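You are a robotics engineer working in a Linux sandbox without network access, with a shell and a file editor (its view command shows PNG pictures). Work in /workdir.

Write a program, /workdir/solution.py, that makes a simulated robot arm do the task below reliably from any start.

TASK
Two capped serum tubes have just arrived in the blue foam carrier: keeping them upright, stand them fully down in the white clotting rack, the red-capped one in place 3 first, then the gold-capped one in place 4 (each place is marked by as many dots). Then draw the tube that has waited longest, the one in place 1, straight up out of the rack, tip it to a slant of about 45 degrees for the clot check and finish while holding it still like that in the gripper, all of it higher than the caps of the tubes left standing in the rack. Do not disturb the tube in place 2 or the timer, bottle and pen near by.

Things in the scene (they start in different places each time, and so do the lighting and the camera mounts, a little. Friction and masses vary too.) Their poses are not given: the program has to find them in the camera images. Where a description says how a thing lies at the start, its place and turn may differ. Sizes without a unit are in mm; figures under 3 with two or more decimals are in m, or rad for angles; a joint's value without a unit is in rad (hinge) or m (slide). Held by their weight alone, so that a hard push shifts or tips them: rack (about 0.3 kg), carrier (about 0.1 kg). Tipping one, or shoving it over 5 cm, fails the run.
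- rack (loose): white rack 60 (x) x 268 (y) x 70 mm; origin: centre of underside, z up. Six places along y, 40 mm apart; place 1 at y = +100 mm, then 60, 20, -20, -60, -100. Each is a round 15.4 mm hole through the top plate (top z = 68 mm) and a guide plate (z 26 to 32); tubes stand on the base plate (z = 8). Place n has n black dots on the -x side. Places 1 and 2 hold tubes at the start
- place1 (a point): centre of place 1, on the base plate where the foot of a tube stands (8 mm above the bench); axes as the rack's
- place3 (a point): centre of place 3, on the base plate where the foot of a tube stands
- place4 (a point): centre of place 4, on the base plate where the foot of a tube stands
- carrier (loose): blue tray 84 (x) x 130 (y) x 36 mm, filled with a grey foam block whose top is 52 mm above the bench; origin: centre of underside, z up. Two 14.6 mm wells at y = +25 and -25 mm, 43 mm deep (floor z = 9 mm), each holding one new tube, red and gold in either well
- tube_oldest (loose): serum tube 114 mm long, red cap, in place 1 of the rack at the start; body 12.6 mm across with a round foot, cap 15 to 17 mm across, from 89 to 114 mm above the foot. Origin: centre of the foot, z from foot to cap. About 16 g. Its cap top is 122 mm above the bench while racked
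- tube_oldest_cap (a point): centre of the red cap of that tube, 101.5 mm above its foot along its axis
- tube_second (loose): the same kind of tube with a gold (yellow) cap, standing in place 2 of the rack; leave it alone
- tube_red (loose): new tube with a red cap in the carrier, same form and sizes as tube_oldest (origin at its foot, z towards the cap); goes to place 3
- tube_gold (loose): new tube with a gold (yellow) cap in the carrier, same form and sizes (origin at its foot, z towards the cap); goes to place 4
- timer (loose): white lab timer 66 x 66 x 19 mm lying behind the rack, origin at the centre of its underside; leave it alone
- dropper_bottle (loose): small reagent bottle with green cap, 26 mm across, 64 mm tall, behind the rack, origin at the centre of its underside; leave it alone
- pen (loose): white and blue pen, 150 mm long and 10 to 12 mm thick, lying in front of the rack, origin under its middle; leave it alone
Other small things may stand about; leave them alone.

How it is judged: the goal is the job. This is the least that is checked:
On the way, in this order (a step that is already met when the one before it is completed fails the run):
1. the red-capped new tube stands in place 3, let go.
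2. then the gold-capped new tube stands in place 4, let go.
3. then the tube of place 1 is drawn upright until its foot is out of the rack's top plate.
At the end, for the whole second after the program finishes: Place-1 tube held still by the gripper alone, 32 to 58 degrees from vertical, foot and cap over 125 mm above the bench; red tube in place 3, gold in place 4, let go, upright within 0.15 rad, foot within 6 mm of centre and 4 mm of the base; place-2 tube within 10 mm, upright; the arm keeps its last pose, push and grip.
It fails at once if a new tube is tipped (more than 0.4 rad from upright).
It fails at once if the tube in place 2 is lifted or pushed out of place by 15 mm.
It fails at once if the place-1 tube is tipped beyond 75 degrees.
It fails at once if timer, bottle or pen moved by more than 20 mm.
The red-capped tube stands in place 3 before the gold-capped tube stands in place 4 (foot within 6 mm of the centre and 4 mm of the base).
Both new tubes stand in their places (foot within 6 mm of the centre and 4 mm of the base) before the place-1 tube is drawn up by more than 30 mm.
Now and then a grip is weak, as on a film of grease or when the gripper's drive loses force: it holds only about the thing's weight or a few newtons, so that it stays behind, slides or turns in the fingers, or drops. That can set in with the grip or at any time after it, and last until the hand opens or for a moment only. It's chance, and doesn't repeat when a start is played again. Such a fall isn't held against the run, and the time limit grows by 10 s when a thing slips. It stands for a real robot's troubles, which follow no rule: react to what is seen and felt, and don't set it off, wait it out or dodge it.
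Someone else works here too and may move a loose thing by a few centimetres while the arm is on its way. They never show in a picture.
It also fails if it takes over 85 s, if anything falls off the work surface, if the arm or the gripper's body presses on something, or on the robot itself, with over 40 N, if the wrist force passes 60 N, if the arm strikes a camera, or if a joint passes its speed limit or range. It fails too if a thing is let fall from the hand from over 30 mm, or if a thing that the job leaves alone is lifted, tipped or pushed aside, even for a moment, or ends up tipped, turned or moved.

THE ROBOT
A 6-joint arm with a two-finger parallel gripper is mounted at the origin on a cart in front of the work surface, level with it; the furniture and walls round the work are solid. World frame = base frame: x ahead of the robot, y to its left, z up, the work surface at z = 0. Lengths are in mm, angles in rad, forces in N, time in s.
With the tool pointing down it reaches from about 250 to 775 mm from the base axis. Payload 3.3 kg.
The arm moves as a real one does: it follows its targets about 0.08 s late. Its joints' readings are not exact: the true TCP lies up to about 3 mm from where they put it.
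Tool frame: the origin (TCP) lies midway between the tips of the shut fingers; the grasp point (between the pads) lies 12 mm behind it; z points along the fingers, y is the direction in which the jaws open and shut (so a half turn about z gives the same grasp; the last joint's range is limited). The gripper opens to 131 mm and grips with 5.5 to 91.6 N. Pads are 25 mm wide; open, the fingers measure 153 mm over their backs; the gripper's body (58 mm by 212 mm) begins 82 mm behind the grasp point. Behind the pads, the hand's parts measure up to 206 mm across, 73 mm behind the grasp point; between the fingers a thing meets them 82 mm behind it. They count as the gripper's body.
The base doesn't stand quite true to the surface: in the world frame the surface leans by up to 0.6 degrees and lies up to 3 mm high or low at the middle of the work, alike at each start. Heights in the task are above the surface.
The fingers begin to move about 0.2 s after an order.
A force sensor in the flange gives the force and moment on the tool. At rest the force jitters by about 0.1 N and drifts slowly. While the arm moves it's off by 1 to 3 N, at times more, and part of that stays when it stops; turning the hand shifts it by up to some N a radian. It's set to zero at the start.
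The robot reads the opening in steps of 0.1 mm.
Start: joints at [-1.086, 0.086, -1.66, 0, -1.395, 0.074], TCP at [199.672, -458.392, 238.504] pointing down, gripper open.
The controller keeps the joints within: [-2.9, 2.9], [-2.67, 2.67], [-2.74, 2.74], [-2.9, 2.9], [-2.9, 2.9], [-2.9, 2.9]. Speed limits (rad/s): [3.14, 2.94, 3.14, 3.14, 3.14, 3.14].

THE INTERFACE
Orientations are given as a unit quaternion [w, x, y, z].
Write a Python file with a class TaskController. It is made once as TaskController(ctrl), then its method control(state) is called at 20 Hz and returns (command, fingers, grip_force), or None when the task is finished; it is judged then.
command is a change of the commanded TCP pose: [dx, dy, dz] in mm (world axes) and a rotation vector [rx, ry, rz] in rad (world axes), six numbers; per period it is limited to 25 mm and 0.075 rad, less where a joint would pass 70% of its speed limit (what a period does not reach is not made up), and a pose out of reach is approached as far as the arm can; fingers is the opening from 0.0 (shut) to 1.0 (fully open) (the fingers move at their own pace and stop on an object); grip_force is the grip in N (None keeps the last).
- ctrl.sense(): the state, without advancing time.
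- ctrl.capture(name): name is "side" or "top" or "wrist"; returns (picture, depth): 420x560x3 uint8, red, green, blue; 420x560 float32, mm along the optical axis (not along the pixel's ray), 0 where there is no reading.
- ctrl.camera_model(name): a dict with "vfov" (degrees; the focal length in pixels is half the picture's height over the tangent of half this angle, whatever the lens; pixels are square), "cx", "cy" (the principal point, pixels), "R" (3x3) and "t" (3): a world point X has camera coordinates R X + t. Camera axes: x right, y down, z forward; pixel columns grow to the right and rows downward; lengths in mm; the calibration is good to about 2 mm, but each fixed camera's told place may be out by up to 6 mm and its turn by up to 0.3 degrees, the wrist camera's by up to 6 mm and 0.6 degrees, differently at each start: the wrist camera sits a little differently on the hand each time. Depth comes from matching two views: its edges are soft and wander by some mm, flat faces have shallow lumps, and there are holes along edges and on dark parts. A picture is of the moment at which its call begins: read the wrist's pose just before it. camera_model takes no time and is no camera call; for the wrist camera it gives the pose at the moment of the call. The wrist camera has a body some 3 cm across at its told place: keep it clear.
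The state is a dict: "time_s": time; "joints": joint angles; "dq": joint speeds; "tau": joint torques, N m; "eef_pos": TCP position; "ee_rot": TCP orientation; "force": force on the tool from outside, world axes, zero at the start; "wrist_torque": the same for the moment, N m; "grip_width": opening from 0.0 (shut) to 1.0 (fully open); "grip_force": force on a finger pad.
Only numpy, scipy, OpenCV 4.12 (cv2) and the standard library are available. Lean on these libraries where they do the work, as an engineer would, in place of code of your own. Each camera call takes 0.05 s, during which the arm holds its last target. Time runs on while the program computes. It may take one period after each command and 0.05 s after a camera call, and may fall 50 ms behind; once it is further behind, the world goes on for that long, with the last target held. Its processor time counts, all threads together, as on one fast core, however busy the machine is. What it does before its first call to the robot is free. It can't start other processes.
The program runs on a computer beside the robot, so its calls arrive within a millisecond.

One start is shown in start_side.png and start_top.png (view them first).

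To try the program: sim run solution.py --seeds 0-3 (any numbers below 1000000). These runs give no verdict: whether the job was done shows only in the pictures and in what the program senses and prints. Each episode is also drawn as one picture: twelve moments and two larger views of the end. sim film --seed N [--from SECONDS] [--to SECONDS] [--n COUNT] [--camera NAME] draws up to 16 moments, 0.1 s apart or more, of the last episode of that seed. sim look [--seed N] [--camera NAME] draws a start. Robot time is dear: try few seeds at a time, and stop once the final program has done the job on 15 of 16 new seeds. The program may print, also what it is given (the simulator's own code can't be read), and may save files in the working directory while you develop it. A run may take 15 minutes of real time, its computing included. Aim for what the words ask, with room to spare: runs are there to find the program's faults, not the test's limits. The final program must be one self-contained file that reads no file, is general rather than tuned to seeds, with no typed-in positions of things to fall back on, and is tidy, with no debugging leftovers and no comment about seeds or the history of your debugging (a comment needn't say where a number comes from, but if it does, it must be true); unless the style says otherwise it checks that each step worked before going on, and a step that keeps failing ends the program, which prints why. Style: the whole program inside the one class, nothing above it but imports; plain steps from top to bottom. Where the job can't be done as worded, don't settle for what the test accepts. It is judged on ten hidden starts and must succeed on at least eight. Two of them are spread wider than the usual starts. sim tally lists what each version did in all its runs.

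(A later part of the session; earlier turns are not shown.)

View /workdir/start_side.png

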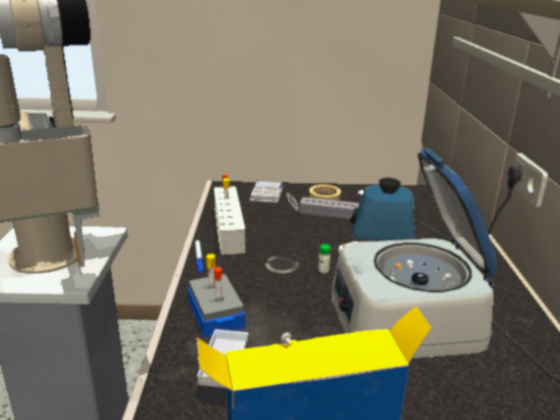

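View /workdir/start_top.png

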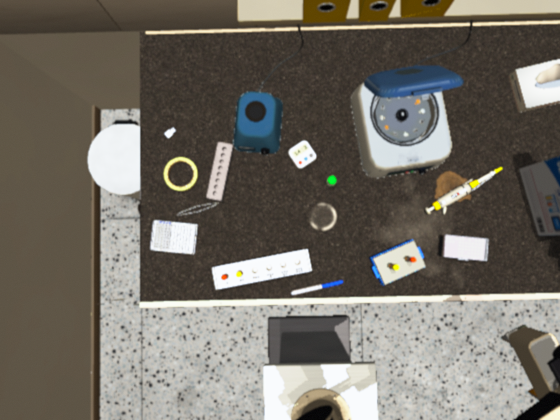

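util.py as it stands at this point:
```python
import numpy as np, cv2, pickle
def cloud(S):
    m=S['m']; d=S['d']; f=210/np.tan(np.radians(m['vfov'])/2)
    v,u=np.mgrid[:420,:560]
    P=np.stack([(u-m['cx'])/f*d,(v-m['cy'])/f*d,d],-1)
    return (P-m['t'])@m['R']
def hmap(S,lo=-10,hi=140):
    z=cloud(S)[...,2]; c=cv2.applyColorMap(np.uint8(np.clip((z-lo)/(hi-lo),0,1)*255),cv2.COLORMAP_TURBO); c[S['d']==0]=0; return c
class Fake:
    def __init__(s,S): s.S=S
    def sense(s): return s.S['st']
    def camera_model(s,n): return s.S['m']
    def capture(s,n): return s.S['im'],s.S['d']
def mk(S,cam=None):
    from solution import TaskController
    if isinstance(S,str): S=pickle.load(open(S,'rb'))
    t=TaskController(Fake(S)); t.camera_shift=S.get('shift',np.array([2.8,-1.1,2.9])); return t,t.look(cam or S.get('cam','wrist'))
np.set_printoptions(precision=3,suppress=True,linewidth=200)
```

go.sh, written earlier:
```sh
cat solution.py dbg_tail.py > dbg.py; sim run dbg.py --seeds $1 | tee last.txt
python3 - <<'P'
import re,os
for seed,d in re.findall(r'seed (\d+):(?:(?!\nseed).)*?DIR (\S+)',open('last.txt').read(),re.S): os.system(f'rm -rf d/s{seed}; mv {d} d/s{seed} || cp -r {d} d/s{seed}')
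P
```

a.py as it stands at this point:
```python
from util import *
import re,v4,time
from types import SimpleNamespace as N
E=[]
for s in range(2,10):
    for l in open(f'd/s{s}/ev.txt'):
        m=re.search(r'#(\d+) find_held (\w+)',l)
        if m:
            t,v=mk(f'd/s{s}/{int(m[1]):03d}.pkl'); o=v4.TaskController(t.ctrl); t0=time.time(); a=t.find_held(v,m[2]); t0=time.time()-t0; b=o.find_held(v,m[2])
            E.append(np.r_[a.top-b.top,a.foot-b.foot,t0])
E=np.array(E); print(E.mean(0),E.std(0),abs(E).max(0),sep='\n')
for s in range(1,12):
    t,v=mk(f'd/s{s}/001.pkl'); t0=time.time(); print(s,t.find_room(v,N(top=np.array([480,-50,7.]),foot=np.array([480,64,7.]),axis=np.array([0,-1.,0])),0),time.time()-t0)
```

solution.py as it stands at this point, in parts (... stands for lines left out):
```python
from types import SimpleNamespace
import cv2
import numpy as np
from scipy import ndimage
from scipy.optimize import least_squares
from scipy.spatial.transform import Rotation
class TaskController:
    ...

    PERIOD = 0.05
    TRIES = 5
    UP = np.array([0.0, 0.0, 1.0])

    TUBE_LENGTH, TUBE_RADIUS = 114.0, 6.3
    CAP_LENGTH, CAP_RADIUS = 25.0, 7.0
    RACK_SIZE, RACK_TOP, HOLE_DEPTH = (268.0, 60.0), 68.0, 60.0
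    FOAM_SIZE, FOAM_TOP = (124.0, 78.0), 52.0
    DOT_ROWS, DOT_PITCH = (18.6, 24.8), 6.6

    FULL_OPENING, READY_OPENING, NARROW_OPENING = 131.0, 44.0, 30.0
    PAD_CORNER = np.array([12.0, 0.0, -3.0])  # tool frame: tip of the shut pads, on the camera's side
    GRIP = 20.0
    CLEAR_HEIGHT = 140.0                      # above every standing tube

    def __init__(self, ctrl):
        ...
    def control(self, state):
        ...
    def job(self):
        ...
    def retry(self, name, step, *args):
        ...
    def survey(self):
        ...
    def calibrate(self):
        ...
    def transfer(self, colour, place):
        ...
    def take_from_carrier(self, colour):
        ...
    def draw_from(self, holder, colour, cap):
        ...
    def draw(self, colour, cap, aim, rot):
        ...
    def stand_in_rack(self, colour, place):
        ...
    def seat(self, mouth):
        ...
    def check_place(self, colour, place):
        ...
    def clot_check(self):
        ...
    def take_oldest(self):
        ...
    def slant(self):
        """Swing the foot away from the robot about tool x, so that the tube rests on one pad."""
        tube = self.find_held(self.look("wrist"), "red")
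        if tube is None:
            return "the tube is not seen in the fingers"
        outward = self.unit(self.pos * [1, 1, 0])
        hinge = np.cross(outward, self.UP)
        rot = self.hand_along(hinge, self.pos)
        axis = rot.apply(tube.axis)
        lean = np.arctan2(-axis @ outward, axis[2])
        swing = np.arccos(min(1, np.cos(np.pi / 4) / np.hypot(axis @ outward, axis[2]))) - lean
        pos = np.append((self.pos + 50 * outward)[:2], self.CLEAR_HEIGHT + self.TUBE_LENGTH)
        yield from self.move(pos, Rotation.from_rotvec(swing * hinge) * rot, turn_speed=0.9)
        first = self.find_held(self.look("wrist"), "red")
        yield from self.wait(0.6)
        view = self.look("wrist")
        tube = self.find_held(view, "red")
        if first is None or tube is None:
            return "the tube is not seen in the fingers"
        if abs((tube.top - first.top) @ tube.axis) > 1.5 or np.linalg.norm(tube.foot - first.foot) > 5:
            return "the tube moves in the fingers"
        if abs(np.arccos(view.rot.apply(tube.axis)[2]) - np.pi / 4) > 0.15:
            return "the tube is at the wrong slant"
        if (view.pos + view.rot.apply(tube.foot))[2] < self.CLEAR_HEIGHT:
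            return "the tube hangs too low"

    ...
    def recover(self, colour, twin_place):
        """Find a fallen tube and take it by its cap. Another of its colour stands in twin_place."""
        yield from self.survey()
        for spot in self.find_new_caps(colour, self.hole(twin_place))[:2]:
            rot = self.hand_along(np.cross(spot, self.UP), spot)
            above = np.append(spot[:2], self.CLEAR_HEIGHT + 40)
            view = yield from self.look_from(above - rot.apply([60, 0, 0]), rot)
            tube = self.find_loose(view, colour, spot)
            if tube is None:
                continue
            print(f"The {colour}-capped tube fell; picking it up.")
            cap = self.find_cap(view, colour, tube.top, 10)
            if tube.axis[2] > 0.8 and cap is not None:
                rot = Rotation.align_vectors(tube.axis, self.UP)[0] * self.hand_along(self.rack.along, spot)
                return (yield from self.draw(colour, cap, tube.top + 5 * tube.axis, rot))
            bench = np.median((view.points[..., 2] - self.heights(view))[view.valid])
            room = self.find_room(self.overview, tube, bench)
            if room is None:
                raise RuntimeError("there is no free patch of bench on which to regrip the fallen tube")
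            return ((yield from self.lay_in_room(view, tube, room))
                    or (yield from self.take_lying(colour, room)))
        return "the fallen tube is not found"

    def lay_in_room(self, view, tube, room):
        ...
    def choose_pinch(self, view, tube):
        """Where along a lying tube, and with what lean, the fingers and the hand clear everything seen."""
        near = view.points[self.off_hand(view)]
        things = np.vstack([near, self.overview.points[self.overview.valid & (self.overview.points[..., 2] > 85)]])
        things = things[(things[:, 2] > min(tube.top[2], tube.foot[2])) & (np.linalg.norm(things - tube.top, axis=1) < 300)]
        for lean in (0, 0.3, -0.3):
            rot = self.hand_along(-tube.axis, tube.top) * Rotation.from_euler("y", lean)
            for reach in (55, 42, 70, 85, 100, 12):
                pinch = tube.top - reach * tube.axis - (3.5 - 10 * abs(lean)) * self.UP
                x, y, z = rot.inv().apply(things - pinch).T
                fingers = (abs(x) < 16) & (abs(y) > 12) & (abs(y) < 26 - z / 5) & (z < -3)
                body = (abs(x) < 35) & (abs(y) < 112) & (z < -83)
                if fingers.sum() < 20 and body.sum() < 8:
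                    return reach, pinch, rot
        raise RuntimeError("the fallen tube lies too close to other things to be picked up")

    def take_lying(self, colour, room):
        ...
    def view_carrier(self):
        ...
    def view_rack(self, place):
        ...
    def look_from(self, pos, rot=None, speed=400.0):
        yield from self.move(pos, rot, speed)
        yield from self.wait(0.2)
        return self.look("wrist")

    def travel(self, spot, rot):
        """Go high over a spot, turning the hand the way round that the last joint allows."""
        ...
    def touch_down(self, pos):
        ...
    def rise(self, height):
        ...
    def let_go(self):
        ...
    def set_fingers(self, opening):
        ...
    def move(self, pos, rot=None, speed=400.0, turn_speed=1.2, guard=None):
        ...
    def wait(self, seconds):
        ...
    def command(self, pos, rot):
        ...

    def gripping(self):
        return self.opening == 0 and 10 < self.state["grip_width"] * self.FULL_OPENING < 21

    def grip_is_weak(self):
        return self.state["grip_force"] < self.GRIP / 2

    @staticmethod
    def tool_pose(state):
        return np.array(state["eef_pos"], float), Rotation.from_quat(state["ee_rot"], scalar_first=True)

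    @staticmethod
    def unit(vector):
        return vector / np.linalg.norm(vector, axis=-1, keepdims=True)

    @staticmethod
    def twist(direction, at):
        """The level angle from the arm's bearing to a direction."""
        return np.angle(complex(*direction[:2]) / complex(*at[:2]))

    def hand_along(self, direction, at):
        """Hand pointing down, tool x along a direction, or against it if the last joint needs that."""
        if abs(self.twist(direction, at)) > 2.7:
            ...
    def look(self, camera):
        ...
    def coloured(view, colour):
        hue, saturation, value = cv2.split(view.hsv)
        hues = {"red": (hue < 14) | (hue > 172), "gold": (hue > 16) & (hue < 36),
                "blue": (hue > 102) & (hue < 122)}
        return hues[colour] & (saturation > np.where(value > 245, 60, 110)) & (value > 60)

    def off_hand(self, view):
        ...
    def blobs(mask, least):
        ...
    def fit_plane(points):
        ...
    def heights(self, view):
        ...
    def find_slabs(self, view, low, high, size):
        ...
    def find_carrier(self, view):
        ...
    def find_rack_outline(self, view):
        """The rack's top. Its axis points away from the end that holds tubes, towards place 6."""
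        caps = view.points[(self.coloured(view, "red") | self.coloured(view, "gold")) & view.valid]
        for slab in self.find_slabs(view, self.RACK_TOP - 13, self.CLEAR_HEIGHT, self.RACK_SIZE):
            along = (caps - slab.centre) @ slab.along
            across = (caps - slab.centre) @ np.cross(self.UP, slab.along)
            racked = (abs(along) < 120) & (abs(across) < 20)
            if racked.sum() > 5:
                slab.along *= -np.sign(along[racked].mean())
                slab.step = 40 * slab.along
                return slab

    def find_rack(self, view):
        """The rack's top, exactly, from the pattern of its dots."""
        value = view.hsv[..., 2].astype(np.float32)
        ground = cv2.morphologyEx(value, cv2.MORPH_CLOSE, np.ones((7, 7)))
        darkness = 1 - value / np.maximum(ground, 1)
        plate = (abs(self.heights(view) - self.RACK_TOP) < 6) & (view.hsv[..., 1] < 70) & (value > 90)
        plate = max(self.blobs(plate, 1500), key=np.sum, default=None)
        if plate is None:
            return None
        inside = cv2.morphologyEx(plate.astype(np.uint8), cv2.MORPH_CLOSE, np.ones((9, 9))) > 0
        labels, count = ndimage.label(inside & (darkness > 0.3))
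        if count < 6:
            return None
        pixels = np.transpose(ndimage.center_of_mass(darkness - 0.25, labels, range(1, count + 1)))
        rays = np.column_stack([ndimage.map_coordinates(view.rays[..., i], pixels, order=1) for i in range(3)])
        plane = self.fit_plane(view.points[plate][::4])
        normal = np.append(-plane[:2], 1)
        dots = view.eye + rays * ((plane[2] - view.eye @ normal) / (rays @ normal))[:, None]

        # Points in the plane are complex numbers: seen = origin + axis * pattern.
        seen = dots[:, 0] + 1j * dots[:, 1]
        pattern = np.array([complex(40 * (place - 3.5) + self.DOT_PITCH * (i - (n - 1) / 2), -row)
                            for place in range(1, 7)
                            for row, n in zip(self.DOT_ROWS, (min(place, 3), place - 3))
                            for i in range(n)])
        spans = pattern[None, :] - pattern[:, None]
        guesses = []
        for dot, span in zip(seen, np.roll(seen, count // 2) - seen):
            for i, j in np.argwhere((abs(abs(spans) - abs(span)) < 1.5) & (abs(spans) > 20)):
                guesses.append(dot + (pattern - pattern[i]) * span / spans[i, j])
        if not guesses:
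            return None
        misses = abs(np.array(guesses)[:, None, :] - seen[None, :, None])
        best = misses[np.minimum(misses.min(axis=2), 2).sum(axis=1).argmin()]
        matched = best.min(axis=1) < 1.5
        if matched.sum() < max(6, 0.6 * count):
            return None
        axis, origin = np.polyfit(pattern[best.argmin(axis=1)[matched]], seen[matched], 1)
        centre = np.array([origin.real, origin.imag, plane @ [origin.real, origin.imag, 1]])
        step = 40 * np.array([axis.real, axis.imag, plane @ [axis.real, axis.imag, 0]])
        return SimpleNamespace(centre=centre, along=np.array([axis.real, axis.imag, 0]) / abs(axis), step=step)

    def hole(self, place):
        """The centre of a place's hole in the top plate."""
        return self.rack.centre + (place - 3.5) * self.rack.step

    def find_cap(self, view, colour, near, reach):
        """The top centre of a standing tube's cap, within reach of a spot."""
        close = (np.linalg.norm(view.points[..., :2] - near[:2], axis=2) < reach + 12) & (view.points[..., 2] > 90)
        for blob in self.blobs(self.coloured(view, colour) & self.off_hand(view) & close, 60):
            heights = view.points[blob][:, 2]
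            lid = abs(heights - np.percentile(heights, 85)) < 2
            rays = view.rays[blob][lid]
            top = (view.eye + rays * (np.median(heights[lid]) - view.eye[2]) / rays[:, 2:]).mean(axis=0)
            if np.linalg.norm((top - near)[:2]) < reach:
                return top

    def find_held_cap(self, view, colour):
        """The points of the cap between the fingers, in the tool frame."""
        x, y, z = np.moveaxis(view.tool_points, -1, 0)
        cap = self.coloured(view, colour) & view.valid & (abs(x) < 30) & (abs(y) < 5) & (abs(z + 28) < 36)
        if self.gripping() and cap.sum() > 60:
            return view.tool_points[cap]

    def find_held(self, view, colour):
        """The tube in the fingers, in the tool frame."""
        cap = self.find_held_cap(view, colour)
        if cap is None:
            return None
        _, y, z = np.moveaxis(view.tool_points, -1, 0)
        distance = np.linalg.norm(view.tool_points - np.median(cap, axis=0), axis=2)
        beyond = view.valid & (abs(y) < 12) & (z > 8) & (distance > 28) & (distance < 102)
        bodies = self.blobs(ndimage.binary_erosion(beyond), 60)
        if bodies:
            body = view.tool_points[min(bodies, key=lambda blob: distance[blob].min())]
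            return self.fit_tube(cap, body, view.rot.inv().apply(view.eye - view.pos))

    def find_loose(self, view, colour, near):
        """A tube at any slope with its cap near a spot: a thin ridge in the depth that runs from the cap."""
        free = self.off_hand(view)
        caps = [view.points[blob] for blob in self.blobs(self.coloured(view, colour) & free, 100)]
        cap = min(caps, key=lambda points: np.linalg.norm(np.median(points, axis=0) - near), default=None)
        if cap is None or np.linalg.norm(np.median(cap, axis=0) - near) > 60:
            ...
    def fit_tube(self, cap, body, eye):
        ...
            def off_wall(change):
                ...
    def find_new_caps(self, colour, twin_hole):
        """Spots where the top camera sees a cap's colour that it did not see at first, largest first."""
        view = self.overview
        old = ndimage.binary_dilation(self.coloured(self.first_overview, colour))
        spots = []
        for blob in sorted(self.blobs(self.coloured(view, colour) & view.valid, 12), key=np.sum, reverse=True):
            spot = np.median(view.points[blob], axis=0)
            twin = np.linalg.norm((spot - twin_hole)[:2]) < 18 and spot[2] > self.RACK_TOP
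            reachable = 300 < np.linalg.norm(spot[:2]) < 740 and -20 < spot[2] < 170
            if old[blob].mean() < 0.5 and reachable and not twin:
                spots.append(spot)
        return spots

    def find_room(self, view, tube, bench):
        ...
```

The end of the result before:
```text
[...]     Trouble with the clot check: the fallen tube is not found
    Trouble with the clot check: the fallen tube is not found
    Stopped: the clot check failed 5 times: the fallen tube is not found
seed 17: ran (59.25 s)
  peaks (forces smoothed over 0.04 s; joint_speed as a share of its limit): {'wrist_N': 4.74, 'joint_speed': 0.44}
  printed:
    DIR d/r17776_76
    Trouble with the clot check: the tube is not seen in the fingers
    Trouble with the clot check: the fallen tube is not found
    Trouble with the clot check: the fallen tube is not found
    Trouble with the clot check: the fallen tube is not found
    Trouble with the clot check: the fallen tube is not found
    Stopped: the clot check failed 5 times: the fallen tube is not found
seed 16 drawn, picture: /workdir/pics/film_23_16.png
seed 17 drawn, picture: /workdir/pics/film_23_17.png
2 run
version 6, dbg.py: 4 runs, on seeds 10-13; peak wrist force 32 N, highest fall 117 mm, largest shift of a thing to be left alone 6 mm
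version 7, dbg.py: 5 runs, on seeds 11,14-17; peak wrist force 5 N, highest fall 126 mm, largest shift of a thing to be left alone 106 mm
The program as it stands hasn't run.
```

```bash
cd /workdir; for s in 11 14 16 17; do grep -E "new_caps|loose" d/s$s/ev.txt | head -2| cut -c1-170; done; python3 -c "
from util import *
import glob
R=[]
for s in (11,14,16,17):
    F=[pickle.load(open(f,'rb')) for f in sorted(glob.glob(f'd/s{s}/*.pkl'))]
    T=[f for f in F if f['cam']=='top']; z=lambda S:cv2.resize(S['im'][110:320,130:410,::-1],(560,420))
    R.append(np.hstack([z(T[0]),z(T[1]),F[-1]['im'][...,::-1]]))
cv2.imwrite('m.png',np.vstack(R))"
```

View /workdir/m.png

View /workdir/pics/film_21_15.png

```text
12.40 #12 find_new_caps red [([596.04, 145.81,   7.79])] w44.0 f0.0 
15.55 #13 find_loose red (top=([604.16, 155.71,   7.11]), axis=([0.38, 0.92, 0.02]), foot=([560.84,  50.28,   5.18])) w44.0 f0.0 
25.50 #21 find_new_caps gold [([606.93,  29.39,   6.15]), ([565.65, -48.68,   4.18])] w44.0 f0.0 
28.35 #22 find_loose gold (top=([610.31,  32.45,   6.01]), axis=([0.47, 0.88, 0.03]), foot=([556.81, -68.15,   2.5 ])) w44.0 f0.0 
38.70 #30 find_new_caps red [] w44.0 f0.0 
44.70 #32 find_new_caps red [] w44.0 f0.0 
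39.00 #30 find_new_caps red [] w44.0 f0.0 
45.60 #33 find_new_caps red [] w44.0 f0.0
```

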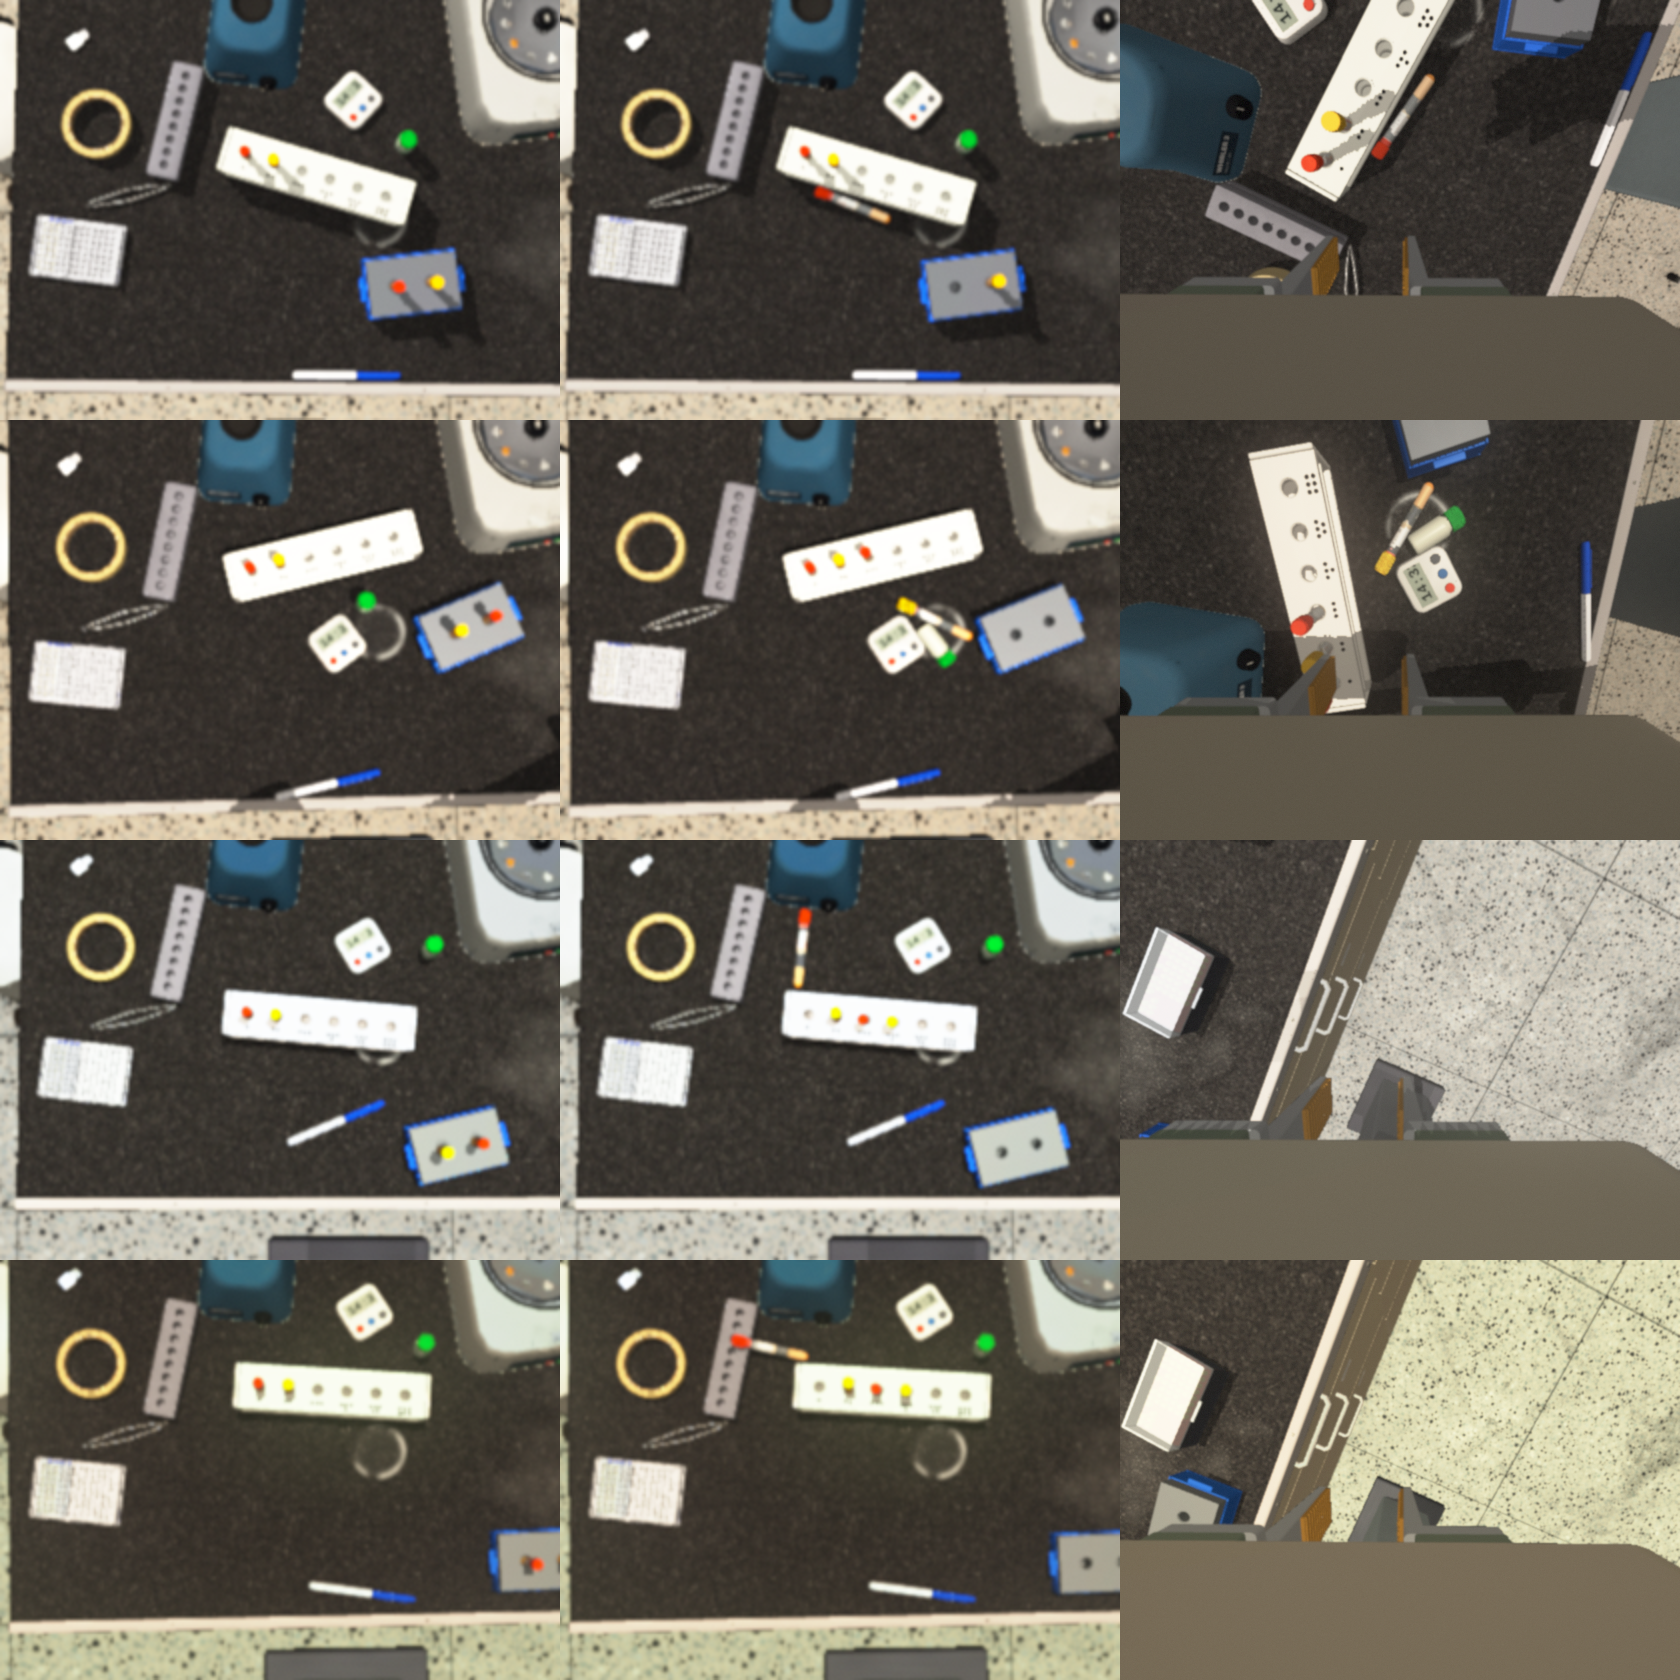

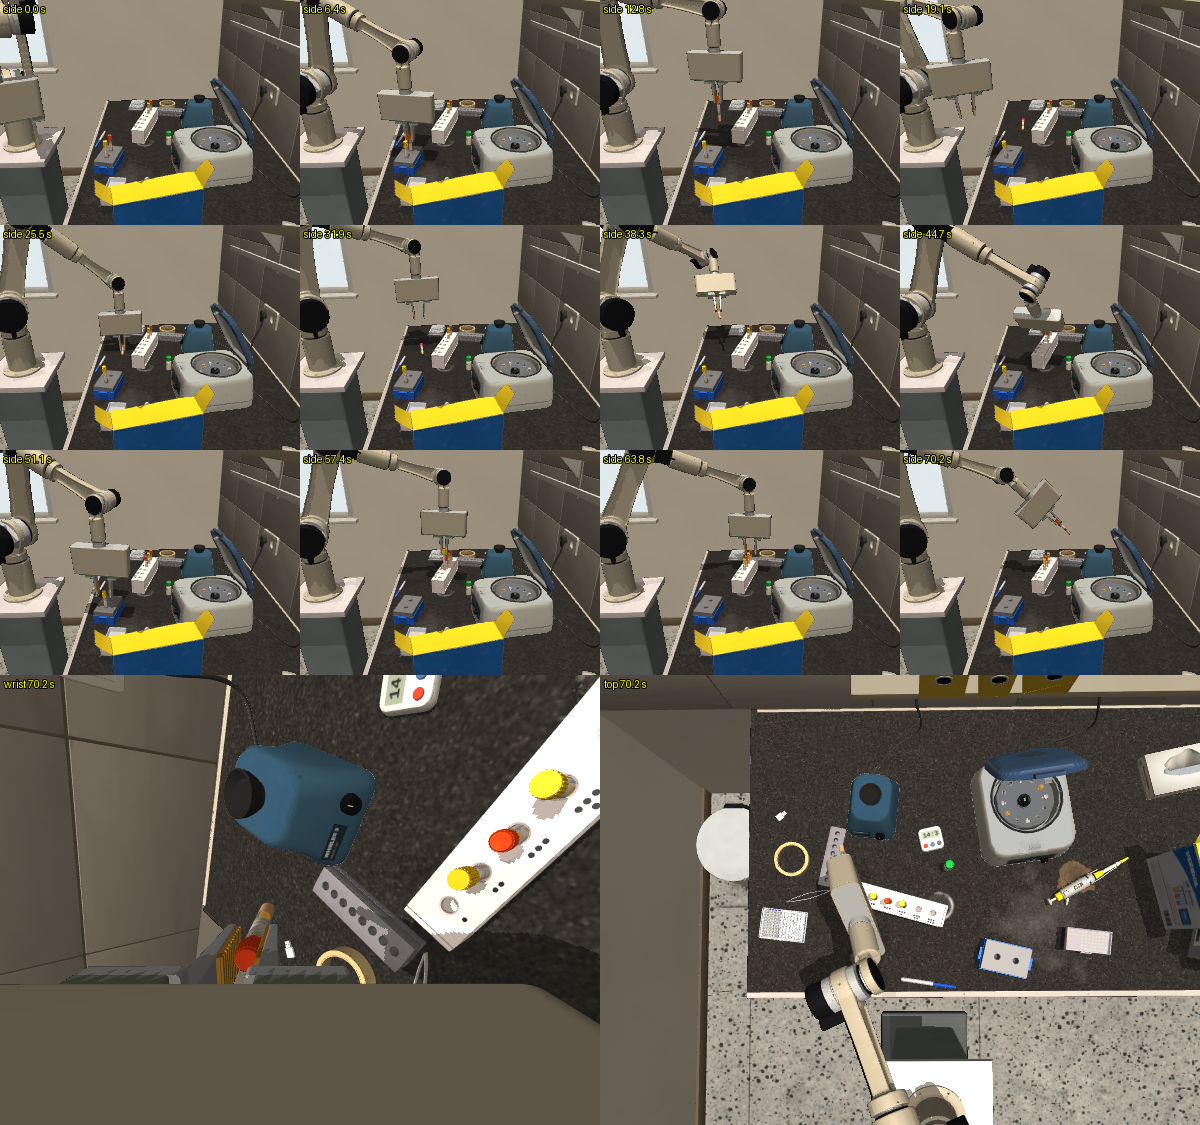

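```bash
cd /workdir; python3 - <<'E'
s=open('solution.py').read()
def rep(a,b):
    global s
    assert a in s,a
    s=s.replace(a,b)
rep("spot[:2]) < 740","spot[:2]) < 820")
rep("if fingers.sum() < 20 and body.sum() < 8:","if fingers.sum() < 20 and body.sum() < 8 and self.in_reach(pinch, rot):")
rep("above = np.append(spot[:2], self.CLEAR_HEIGHT + 40)","above = np.append(spot[:2] * min(1, 730 / np.linalg.norm(spot[:2])), self.CLEAR_HEIGHT + 40)")
rep("pos = np.append((self.pos + 50 * outward)[:2], self.CLEAR_HEIGHT + self.TUBE_LENGTH)","pos = np.clip(self.pos @ outward, 520, 620) * outward + (self.CLEAR_HEIGHT + self.TUBE_LENGTH) * self.UP")
rep('''    @staticmethod
    def unit''','''    @staticmethod
    def in_reach(pos, rot):
        """Whether the arm can bring its wrist, 350 mm behind the TCP, to where this pose needs it."""
        return 280 < np.linalg.norm((pos - rot.apply([0, 0, 350]))[:2]) < 770

    @staticmethod
    def unit''')
rep('''        yield from self.wait(0.2)
        return self.look("wrist")''','''        yield from self.wait(0.2)
        view = self.look("wrist")
        if np.linalg.norm(view.pos - self.pos) > 5 or (view.rot * self.rot.inv()).magnitude() > 0.03:
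            self.pos, self.rot = view.pos, view.rot  # the controller has cut the move short
        return view''')
open('solution.py','w').write(s)
E
cat >> dbg_tail.py <<'E'
if FAULT and len(FAULT)>4:
    def survey(s):
        r=yield from Base.survey(s)
        if s.overview is s.first_overview: s.rack.centre=s.rack.centre+[25,35,0]; s.carrier.centre=s.carrier.centre+[-25,-35,0]
        return r
    def slant(s):
        r=yield from Base.slant(s)
        if not hasattr(s,'_once'): s._once=1; return 'injected'
        return r
    TaskController.survey=survey; TaskController.slant=slant
E
cat > jumps.sh <<'E'
for s in $@; do echo -n "$s: "; grep -E "find_(carrier|rack)" d/s$s/ev.txt | sed -E 's/.*find_(.).*centre=\(\[([^]]*)\].*/\1 \2/' | awk -F'[ ,]+' '{printf "%s(%.0f %.0f) ",$1,$2,$3}'; echo; done
E
bash jumps.sh 12 13 14 15 16 17
echo "1 2.75 0.5 19" > fault.txt; bash go.sh 11; echo "9 2.3 0.5 19 x" > fault.txt; bash go.sh 14;  echo "3 2.6 0.5 19" > fault.txt; bash go.sh 16; rm fault.txt; sim tally | tail -2;bash jumps.sh 11 14 16
```

```text
12: c(570 -109) r(526 138) c(569 -117) r(526 132) r(526 132) r(526 132) c(568 -117) r(527 132) r(527 132) r(527 132) r(525 132) 
13: c(538 -159) r(574 140) c(528 -165) r(568 136) r(568 136) r(568 136) c(527 -164) r(568 137) r(568 136) r(568 136) r(567 136) r(567 136) 
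14: c(567 -139) r(672 64) c(568 -148) r(675 55) r(675 55) r(675 55) c(567 -148) 21.25(0 0) r(675 55) c(566 -149) c(567 -144) r(671 62) 
15: c(427 -190) r(570 97) c(426 -191) c(425 -191) r(573 97) r(573 96) c(424 -191) c(425 -189) r(571 98) r(573 99) r(574 98) r(573 96) c(424 -191) r(574 97) r(573 96) r(573 96) r(572 96) 
16: c(409 -131) r(586 63) c(409 -126) r(587 68) r(587 68) r(587 68) c(408 -126) r(588 68) r(588 68) r(588 68) r(586 68) r(586 68) c(406 -131) r(586 62) r(586 68) c(406 -132) r(585 61) r(586 68) r(586 68) c(408 -131) r(586 63) r(586 68) c(406 -131) r(586 65) 
17: c(406 -237) r(645 45) c(408 -241) r(648 45) r(649 45) r(649 45) c(407 -241) r(649 45) r(649 45) r(649 45) r(647 45) r(647 45) c(404 -238) r(643 48) r(647 44) r(647 45) c(404 -235) r(645 48) r(647 45) c(405 -237) r(644 45) r(647 45) c(405 -236) r(644 49) 
seed 11: ran (9.85 s)
  peaks (forces smoothed over 0.04 s; joint_speed as a share of its limit): {'wrist_N': 1.68, 'joint_speed': 0.4}
  printed:
    DIR d/r18054_232
    Trouble with racking the red tube: the tube is not seen in the fingers
    Trouble with racking the red tube: the tube is not seen in the fingers
    Trouble with racking the red tube: the tube is not seen in the fingers
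    Trouble with racking the red tube: the tube is not seen in the fingers
    Trouble with racking the red tube: the tube is not seen in the fingers
    Stopped: racking the red tube failed 5 times: the tube is not seen in the fingers
seed 11 drawn, picture: /workdir/pics/film_24_11.png
1 run
seed 14: ran (12.45 s)
  peaks (forces smoothed over 0.04 s; joint_speed as a share of its limit): {'wrist_N': 1.91, 'joint_speed': 0.3}
  printed:
    DIR d/r18074_140
    Trouble with racking the red tube: the rack's dots are not seen
    Trouble with racking the red tube: the rack's dots are not seen
    Trouble with racking the red tube: the rack's dots are not seen
    Trouble with racking the red tube: the rack's dots are not seen
    Trouble with racking the red tube: the rack's dots are not seen
    Stopped: racking the red tube failed 5 times: the rack's dots are not seen
seed 14 drawn, picture: /workdir/pics/film_25_14.png
1 run
seed 16: ran (71.83 s, 0.13 s of it while the program computed)
  peaks (forces smoothed over 0.04 s; joint_speed as a share of its limit): {'wrist_N': 4.69, 'joint_speed': 0.54}
  printed:
    DIR d/r18100_142
    Trouble with the clot check: the tube is not seen in the fingers
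    The red-capped tube fell; picking it up.
    Done: both new tubes are racked and the oldest is held at a slant.
seed 16 drawn, picture: /workdir/pics/film_26_16.png
1 run
version 8, dbg.py: 3 runs, on seeds 11,14,16; peak wrist force 5 N, highest fall 102 mm, largest shift of a thing to be left alone 7 mm
The program as it stands hasn't run.
11: c(469 -65) r(617 72) c(472 -63) r(621 72) 
14: c(567 -139) r(672 64) c(568 -148) r(675 55) 8.90(0 0) 9.40(0 0) 9.90(0 0) 10.40(0 0) 10.90(0 0) 
16: c(409 -131) r(586 63) c(409 -126) r(587 68) r(587 68) r(587 68) c(408 -126) r(588 68) r(588 68) r(588 68) r(586 68) r(586 68) c(406 -131) r(586 62)
```

```bash
cd /workdir; sed -n 7,12p d/s14/ev.txt | cut -c1-170; python3 -c "
from util import *
I=[pickle.load(open(f'd/{f}.pkl','rb')) for f in ['s14/009','s14/010']]
R=[]
for S in I:
    t,v=mk(S); h=t.heights(v); pl=(abs(h-68)<6)&(v.hsv[...,1]<70)&(v.hsv[...,2]>90)
    R.append(np.hstack([S['im'][...,::-1],hmap(S),np.dstack([pl]*3).astype('u1')*255]))
cv2.imwrite('m.png',np.vstack(R))"
```

View /workdir/m.png

```text
6.65 #8 find_held red (top=([ -0.26,   0.33, -25.43]), axis=([ 0.01,  0.02, -1.  ]), foot=([-1.06, -1.72, 88.54])) w14.6 f20.0 
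8.15 #9 find_held red (top=([  0.13,   0.65, -25.29]), axis=([ 0.01,  0.02, -1.  ]), foot=([-1.22, -2.08, 88.67])) w14.6 f20.0 
8.15 #9 find_rack (centre=([674.56,  55.24,  66.69]), along=([ 0.2 , -0.98,  0.  ]), step=([  8.12, -39.25,  -0.08])) w14.6 f20.0 
8.90 #10 find_held red (top=([  0.46,   0.99, -25.37]), axis=([ 0.02,  0.03, -1.  ]), foot=([-1.51, -2.67, 88.55])) w14.6 f20.0 
8.90 #10 find_rack None w14.6 f20.0 
9.05 #11 find_held red (top=([  0.16,   0.22, -25.39]), axis=([ 0.01,  0.02, -1.  ]), foot=([-1.45, -1.9 , 88.57])) w14.6 f20.0
```

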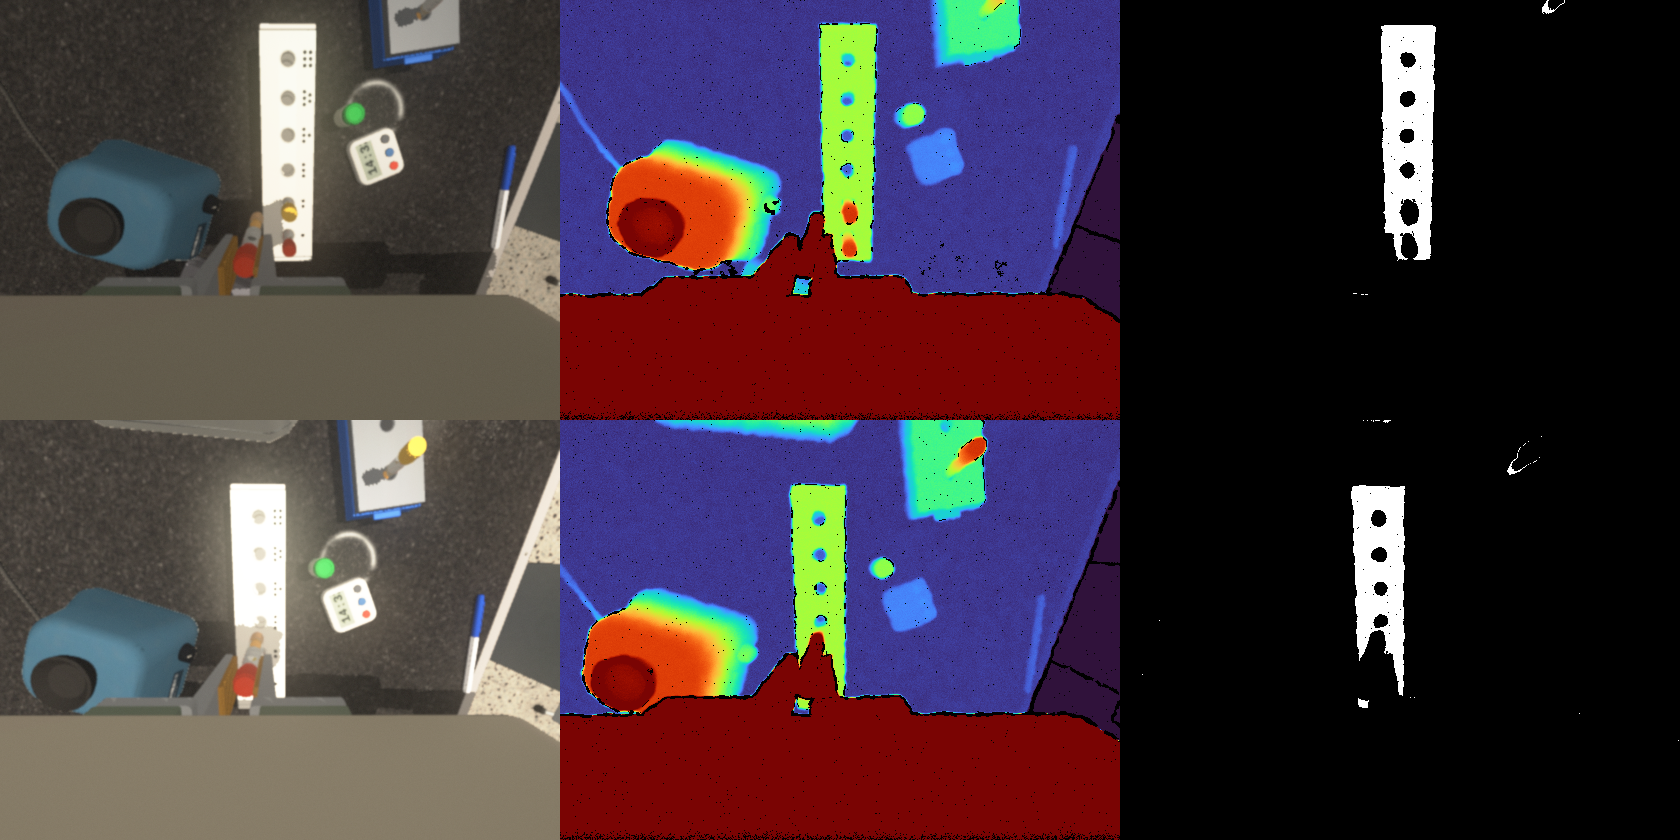

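```bash
cd /workdir; python3 - <<'E'
s=open('solution.py').read()
def rep(a,b):
    global s
    assert a in s,a
    s=s.replace(a,b)
def between(a,b,new):
    global s
    i=s.index(a); j=s.index(b,i) if b else len(s); s=s[:i]+new+s[j:]
between("    def find_rack(self","    def hole(",'''    def find_rack(self, view):
        """The rack's top, exactly: by its dots or, where glare hides them, by its holes."""
        level = (abs(self.heights(view) - self.RACK_TOP) < 7) & (view.hsv[..., 1] < 90) & (view.hsv[..., 2] > 60)
        plate = max(self.blobs(level, 1500), key=np.sum, default=None)
        if plate is None:
            return None
        plane = self.fit_plane(view.points[plate][::4])
        normal = np.append(-plane[:2], 1)
        # Each pixel's place in the plate's plane, as a complex number x + iy.
        flat = (view.eye + view.rays * ((plane[2] - view.eye @ normal) / (view.rays @ normal))[..., None]) @ [1, 1j, 0]
        pose = self.pose_from_dots(view, plate, flat) or self.pose_from_holes(view, plate, flat)
        if pose is None:
            return None
        axis, origin = pose
        return SimpleNamespace(centre=np.array([origin.real, origin.imag, plane @ [origin.real, origin.imag, 1]]),
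                               along=np.array([axis.real, axis.imag, 0]) / abs(axis),
                               step=self.PITCH * np.array([axis.real, axis.imag, plane @ [axis.real, axis.imag, 0]]))

    def pose_from_dots(self, view, plate, flat):
        value = view.hsv[..., 2].astype(np.float32)
        darkness = 1 - value / np.maximum(cv2.morphologyEx(value, cv2.MORPH_CLOSE, np.ones((7, 7))), 1)
        inside = cv2.morphologyEx(plate.astype(np.uint8), cv2.MORPH_CLOSE, np.ones((7, 7)))
        inside = cv2.erode(inside, np.ones((3, 3))) > 0
        for least in (0.3, 0.5, 0.18, 0.1):
            labels, count = ndimage.label(inside & (darkness > least))
            if 6 <= count <= 60:
                weight, index = darkness - 0.8 * least, range(1, count + 1)
                pixels = np.transpose(ndimage.center_of_mass(weight, labels, index))
                pose = self.match_dots(ndimage.map_coordinates(flat, pixels, order=1))
                if pose:
                    return pose

    def match_dots(self, seen):
        """(axis, origin) such that the dots seen lie at origin + axis * pattern."""
        pattern = np.array([complex(self.PITCH * (place - 3.5) + self.DOT_PITCH * (i - (n - 1) / 2), -row)
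                            for place in range(1, 7)
                            for row, n in zip(self.DOT_ROWS, (min(place, 3), place - 3))
                            for i in range(n)])
        spans = pattern[None, :] - pattern[:, None]
        guesses = np.array([dot + (pattern - pattern[i]) * span / spans[i, j]
                            for dot, span in zip(seen, np.roll(seen, len(seen) // 2) - seen)
                            for i, j in np.argwhere((abs(abs(spans) - abs(span)) < 1.5) & (abs(spans) > 20))])
        if len(guesses) == 0:
            return None
        misses = abs(guesses[:, None, :] - seen[None, :, None])
        hits = misses.min(axis=2) < 1.5
        best = np.minimum(misses.min(axis=2), 2).sum(axis=1).argmin()
        rival = hits[abs(guesses - guesses[best]).max(axis=1) > 20].sum(axis=1).max(initial=0)
        if hits[best].sum() >= max(8, rival + 2):
            return tuple(np.polyfit(pattern[misses[best].argmin(axis=1)[hits[best]]], seen[hits[best]], 1))

    def pose_from_holes(self, view, plate, flat):
        """(axis, origin) from the open holes in the depth picture, numbered from the plate's ends."""
        sunk = view.points[..., 2] < np.median(view.points[plate][:, 2])
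        holes = []
        for blob in self.blobs(ndimage.binary_fill_holes(plate) & ~plate, 40):
            spots = flat[blob]
            if sunk[blob].mean() > 0.5 and 4 < spots.std() < 7.5:
                holes.append(spots.mean())
        if not holes:
            return None
        axis = complex(*self.rack.along[:2])
        for _ in range(2):
            outline = flat[plate] / axis
            strips = [outline[abs(outline.real - at) < 4] for at in np.arange(outline.real.min(), outline.real.max(), 8)]
            middles = [(s.real.mean(), (s.imag.min() + s.imag.max()) / 2) for s in strips
                       if len(s) and abs(np.ptp(s.imag) - self.RACK_SIZE[1]) < 6]
            if len(middles) < 8:
                return None
            axis *= np.exp(1j * np.arctan(np.polyfit(*np.transpose(middles), 1)[0]))
        holes, extent = np.array(holes) / axis, (flat[plate] / axis).real
        first = np.mean(holes - self.PITCH * np.round((holes - holes[0]).real / self.PITCH))
        origins = [origin * axis for origin in first - self.PITCH * (np.arange(1, 7) - 3.5)
                   if abs(abs(extent - origin.real).max() - self.RACK_SIZE[0] / 2) < 6]
        if origins:
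            return axis, min(origins, key=lambda origin: abs(origin - complex(*self.rack.centre[:2])))

''')
rep("RACK_SIZE, RACK_TOP, HOLE_DEPTH = (268.0, 60.0), 68.0, 60.0","RACK_SIZE, RACK_TOP, HOLE_DEPTH, PITCH = (268.0, 60.0), 68.0, 60.0, 40.0")
rep("slab.step = 40 *","slab.step = self.PITCH *")
rep("the rack's dots are not seen","the rack is not seen")
rep('''        return self.opening == 0 and 10 < self.state["grip_width"] * self.FULL_OPENING < 21''','''        return self.opening == 0 and 10 < self.state["grip_width"] * self.FULL_OPENING < 18.5''')
open('solution.py','w').write(s)
E
cat > a.py <<'E'
from util import *
import re,time
from types import SimpleNamespace as N
E=[];T=[];n=0
for s in range(1,18):
    prior=None
    for l in open(f'd/s{s}/ev.txt'):
        m=re.search(r'#(\d+) find_rack(\w*) ',l)
        if not m: continue
        t,v=mk(f'd/s{s}/{int(m[1]):03d}.pkl')
        if m[2]: prior=t.find_rack_outline(v); continue
        t.rack=prior; h=t.pose_from_holes; t.pose_from_holes=lambda *a:None; t0=time.time(); a=t.find_rack(v); T.append(time.time()-t0)
        t.pose_from_holes=h; t.pose_from_dots=lambda *a:None; b=t.find_rack(v); n+=1
        if a is None or b is None: print(s,m[1],'dots',a is not None,'holes',b is not None); continue
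        d=b.centre-a.centre; e=[d@a.along,d@np.cross([0,0,1],a.along),np.cross(a.along,b.along)[2]]; E.append(e)
        if np.linalg.norm(d)>2: print(s,m[1],np.array(e),np.linalg.norm(a.centre-prior.centre))
E=np.array(E); print(n,E.mean(0),E.std(0),abs(E).max(0),np.mean(T),max(T))
E
python3 a.py
```

```text
1 27 [-1.987 -0.94   0.001] 11.816471685627802
2 22 [-1.936 -0.8    0.001] 8.931226567752573
3 30 dots True holes False
4 24 dots True holes False
5 21 dots True holes False
6 21 dots True holes False
7 21 dots True holes False
8 22 dots True holes False
9 21 dots True holes False
10 16 [ 1.95  -0.518  0.   ] 3.114611157631508
10 17 [ 2.848 -0.922  0.003] 3.4537261134291
12 21 dots True holes False
13 21 [-2.259 -0.464 -0.   ] 8.680446641427853
15 21 [ 2.56  -0.714  0.001] 3.0442457300562644
15 22 [ 2.598 -1.078  0.003] 3.1035134270719245
15 33 [-2.517 -1.177  0.002] 4.540974661383527
16 21 [-2.141 -0.401 -0.001] 9.785900278775962
17 21 dots True holes False
131 [-0.314 -0.913  0.   ] [0.79  0.355 0.003] [2.848 1.912 0.013] 0.019226181598110053 0.02869439125061035
```

```bash
cd /workdir; sed -i 's/(18.6, 24.8)/(18.4, 24.6)/; s/np.where(value > 245, 60, 110)/np.where(value > 245, 55, 85)/' solution.py; cat > b.py <<'E'
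from util import *
import re
for s in range(1,18):
    t,v=mk(f'd/s{s}/002.pkl'); x,y,z=np.moveaxis(v.tool_points,-1,0); m=v.valid&(abs(x)<30)&(abs(y)<20)&(abs(z+15)<15)
    h=v.hsv[m]; p=h[h[:,1]>np.percentile(h[:,1],85)]; out=[]
    for l in open(f'd/s{s}/ev.txt'):
        k=re.search(r'#(\d+) find_held (\w+) \(',l)
        if k:
            t,v=mk(f'd/s{s}/{int(k[1]):03d}.pkl'); x,y,z=np.moveaxis(v.tool_points,-1,0); c=v.hsv[v.valid&(abs(x)<6)&(abs(y)<4)&(abs(z+24)<5)]
            if len(c): out.append(np.r_[k[2]=='gold',np.median(c,axis=0)])
    o=np.array(out); g=o[o[:,0]==1]
    print(s,'pad',np.median(p,axis=0),'grey',np.percentile(h[:,1],30),'red h max',o[o[:,0]==0,1].max(),'gold h min',g[:,1].min() if len(g) else None,'min s,v',o[:,2:].min(0))
for f in ['s3/030','s5/021','s17/021']:
    t,v=mk(f'd/{f}.pkl'); r=t.find_rack(v); lv=(abs(t.heights(v)-68)<7)&(v.hsv[...,1]<90); p=v.points[max(t.blobs(lv,1500),key=np.sum)]-r.centre; a=p@r.along; print(a.min(),a.max())
E
python3 b.py
```

```text
1 pad [ 17. 182. 146.] grey 29.0 red h max 5.0 gold h min 20.0 min s,v [196. 167.]
2 pad [ 18. 180. 114.] grey 13.0 red h max 8.0 gold h min 30.0 min s,v [121. 166.]
3 pad [ 18. 175. 118.] grey 11.0 red h max 5.0 gold h min 22.0 min s,v [195. 131.]
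4 pad [ 17. 167. 140.] grey 13.0 red h max 5.0 gold h min 21.0 min s,v [188. 165.]
5 pad [ 18. 188.  90.] grey 26.0 red h max 5.0 gold h min 21.0 min s,v [195. 146.]
6 pad [ 18. 178. 148.] grey 7.0 red h max 5.0 gold h min 22.0 min s,v [190. 185.]
7 pad [ 17. 177. 111.] grey 10.0 red h max 5.0 gold h min 22.0 min s,v [198. 114.]
8 pad [ 17. 186. 129.] grey 36.0 red h max 5.0 gold h min 20.0 min s,v [200. 162.]
9 pad [ 17. 163.  91.] grey 17.0 red h max 5.0 gold h min 21.0 min s,v [177. 153.]
10 pad [ 17. 181. 150.] grey 25.0 red h max 10.0 gold h min 21.0 min s,v [190. 149.]
11 pad [ 17. 183. 114.] grey 13.0 red h max 5.0 gold h min None min s,v [210.5 206. ]
12 pad [ 18. 177. 119.] grey 5.0 red h max 5.0 gold h min 22.0 min s,v [192. 143.]
13 pad [ 18. 166. 124.] grey 6.0 red h max 5.0 gold h min 22.0 min s,v [182. 134.]
14 pad [ 17. 165. 124.] grey 19.0 red h max 5.0 gold h min None min s,v [184. 149.]
15 pad [ 17. 174. 132.] grey 11.0 red h max 7.0 gold h min 21.0 min s,v [180. 143.]
16 pad [ 17.  160.   86.5] grey 14.0 red h max 10.0 gold h min 21.0 min s,v [176. 120.]
17 pad [ 17. 183. 135.] grey 32.0 red h max 5.0 gold h min 21.0 min s,v [197. 188.]
-135.9695757865988 66.57879533376563
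-135.63301090685366 62.89208154084834
-135.49655130978164 66.12962463162312
```

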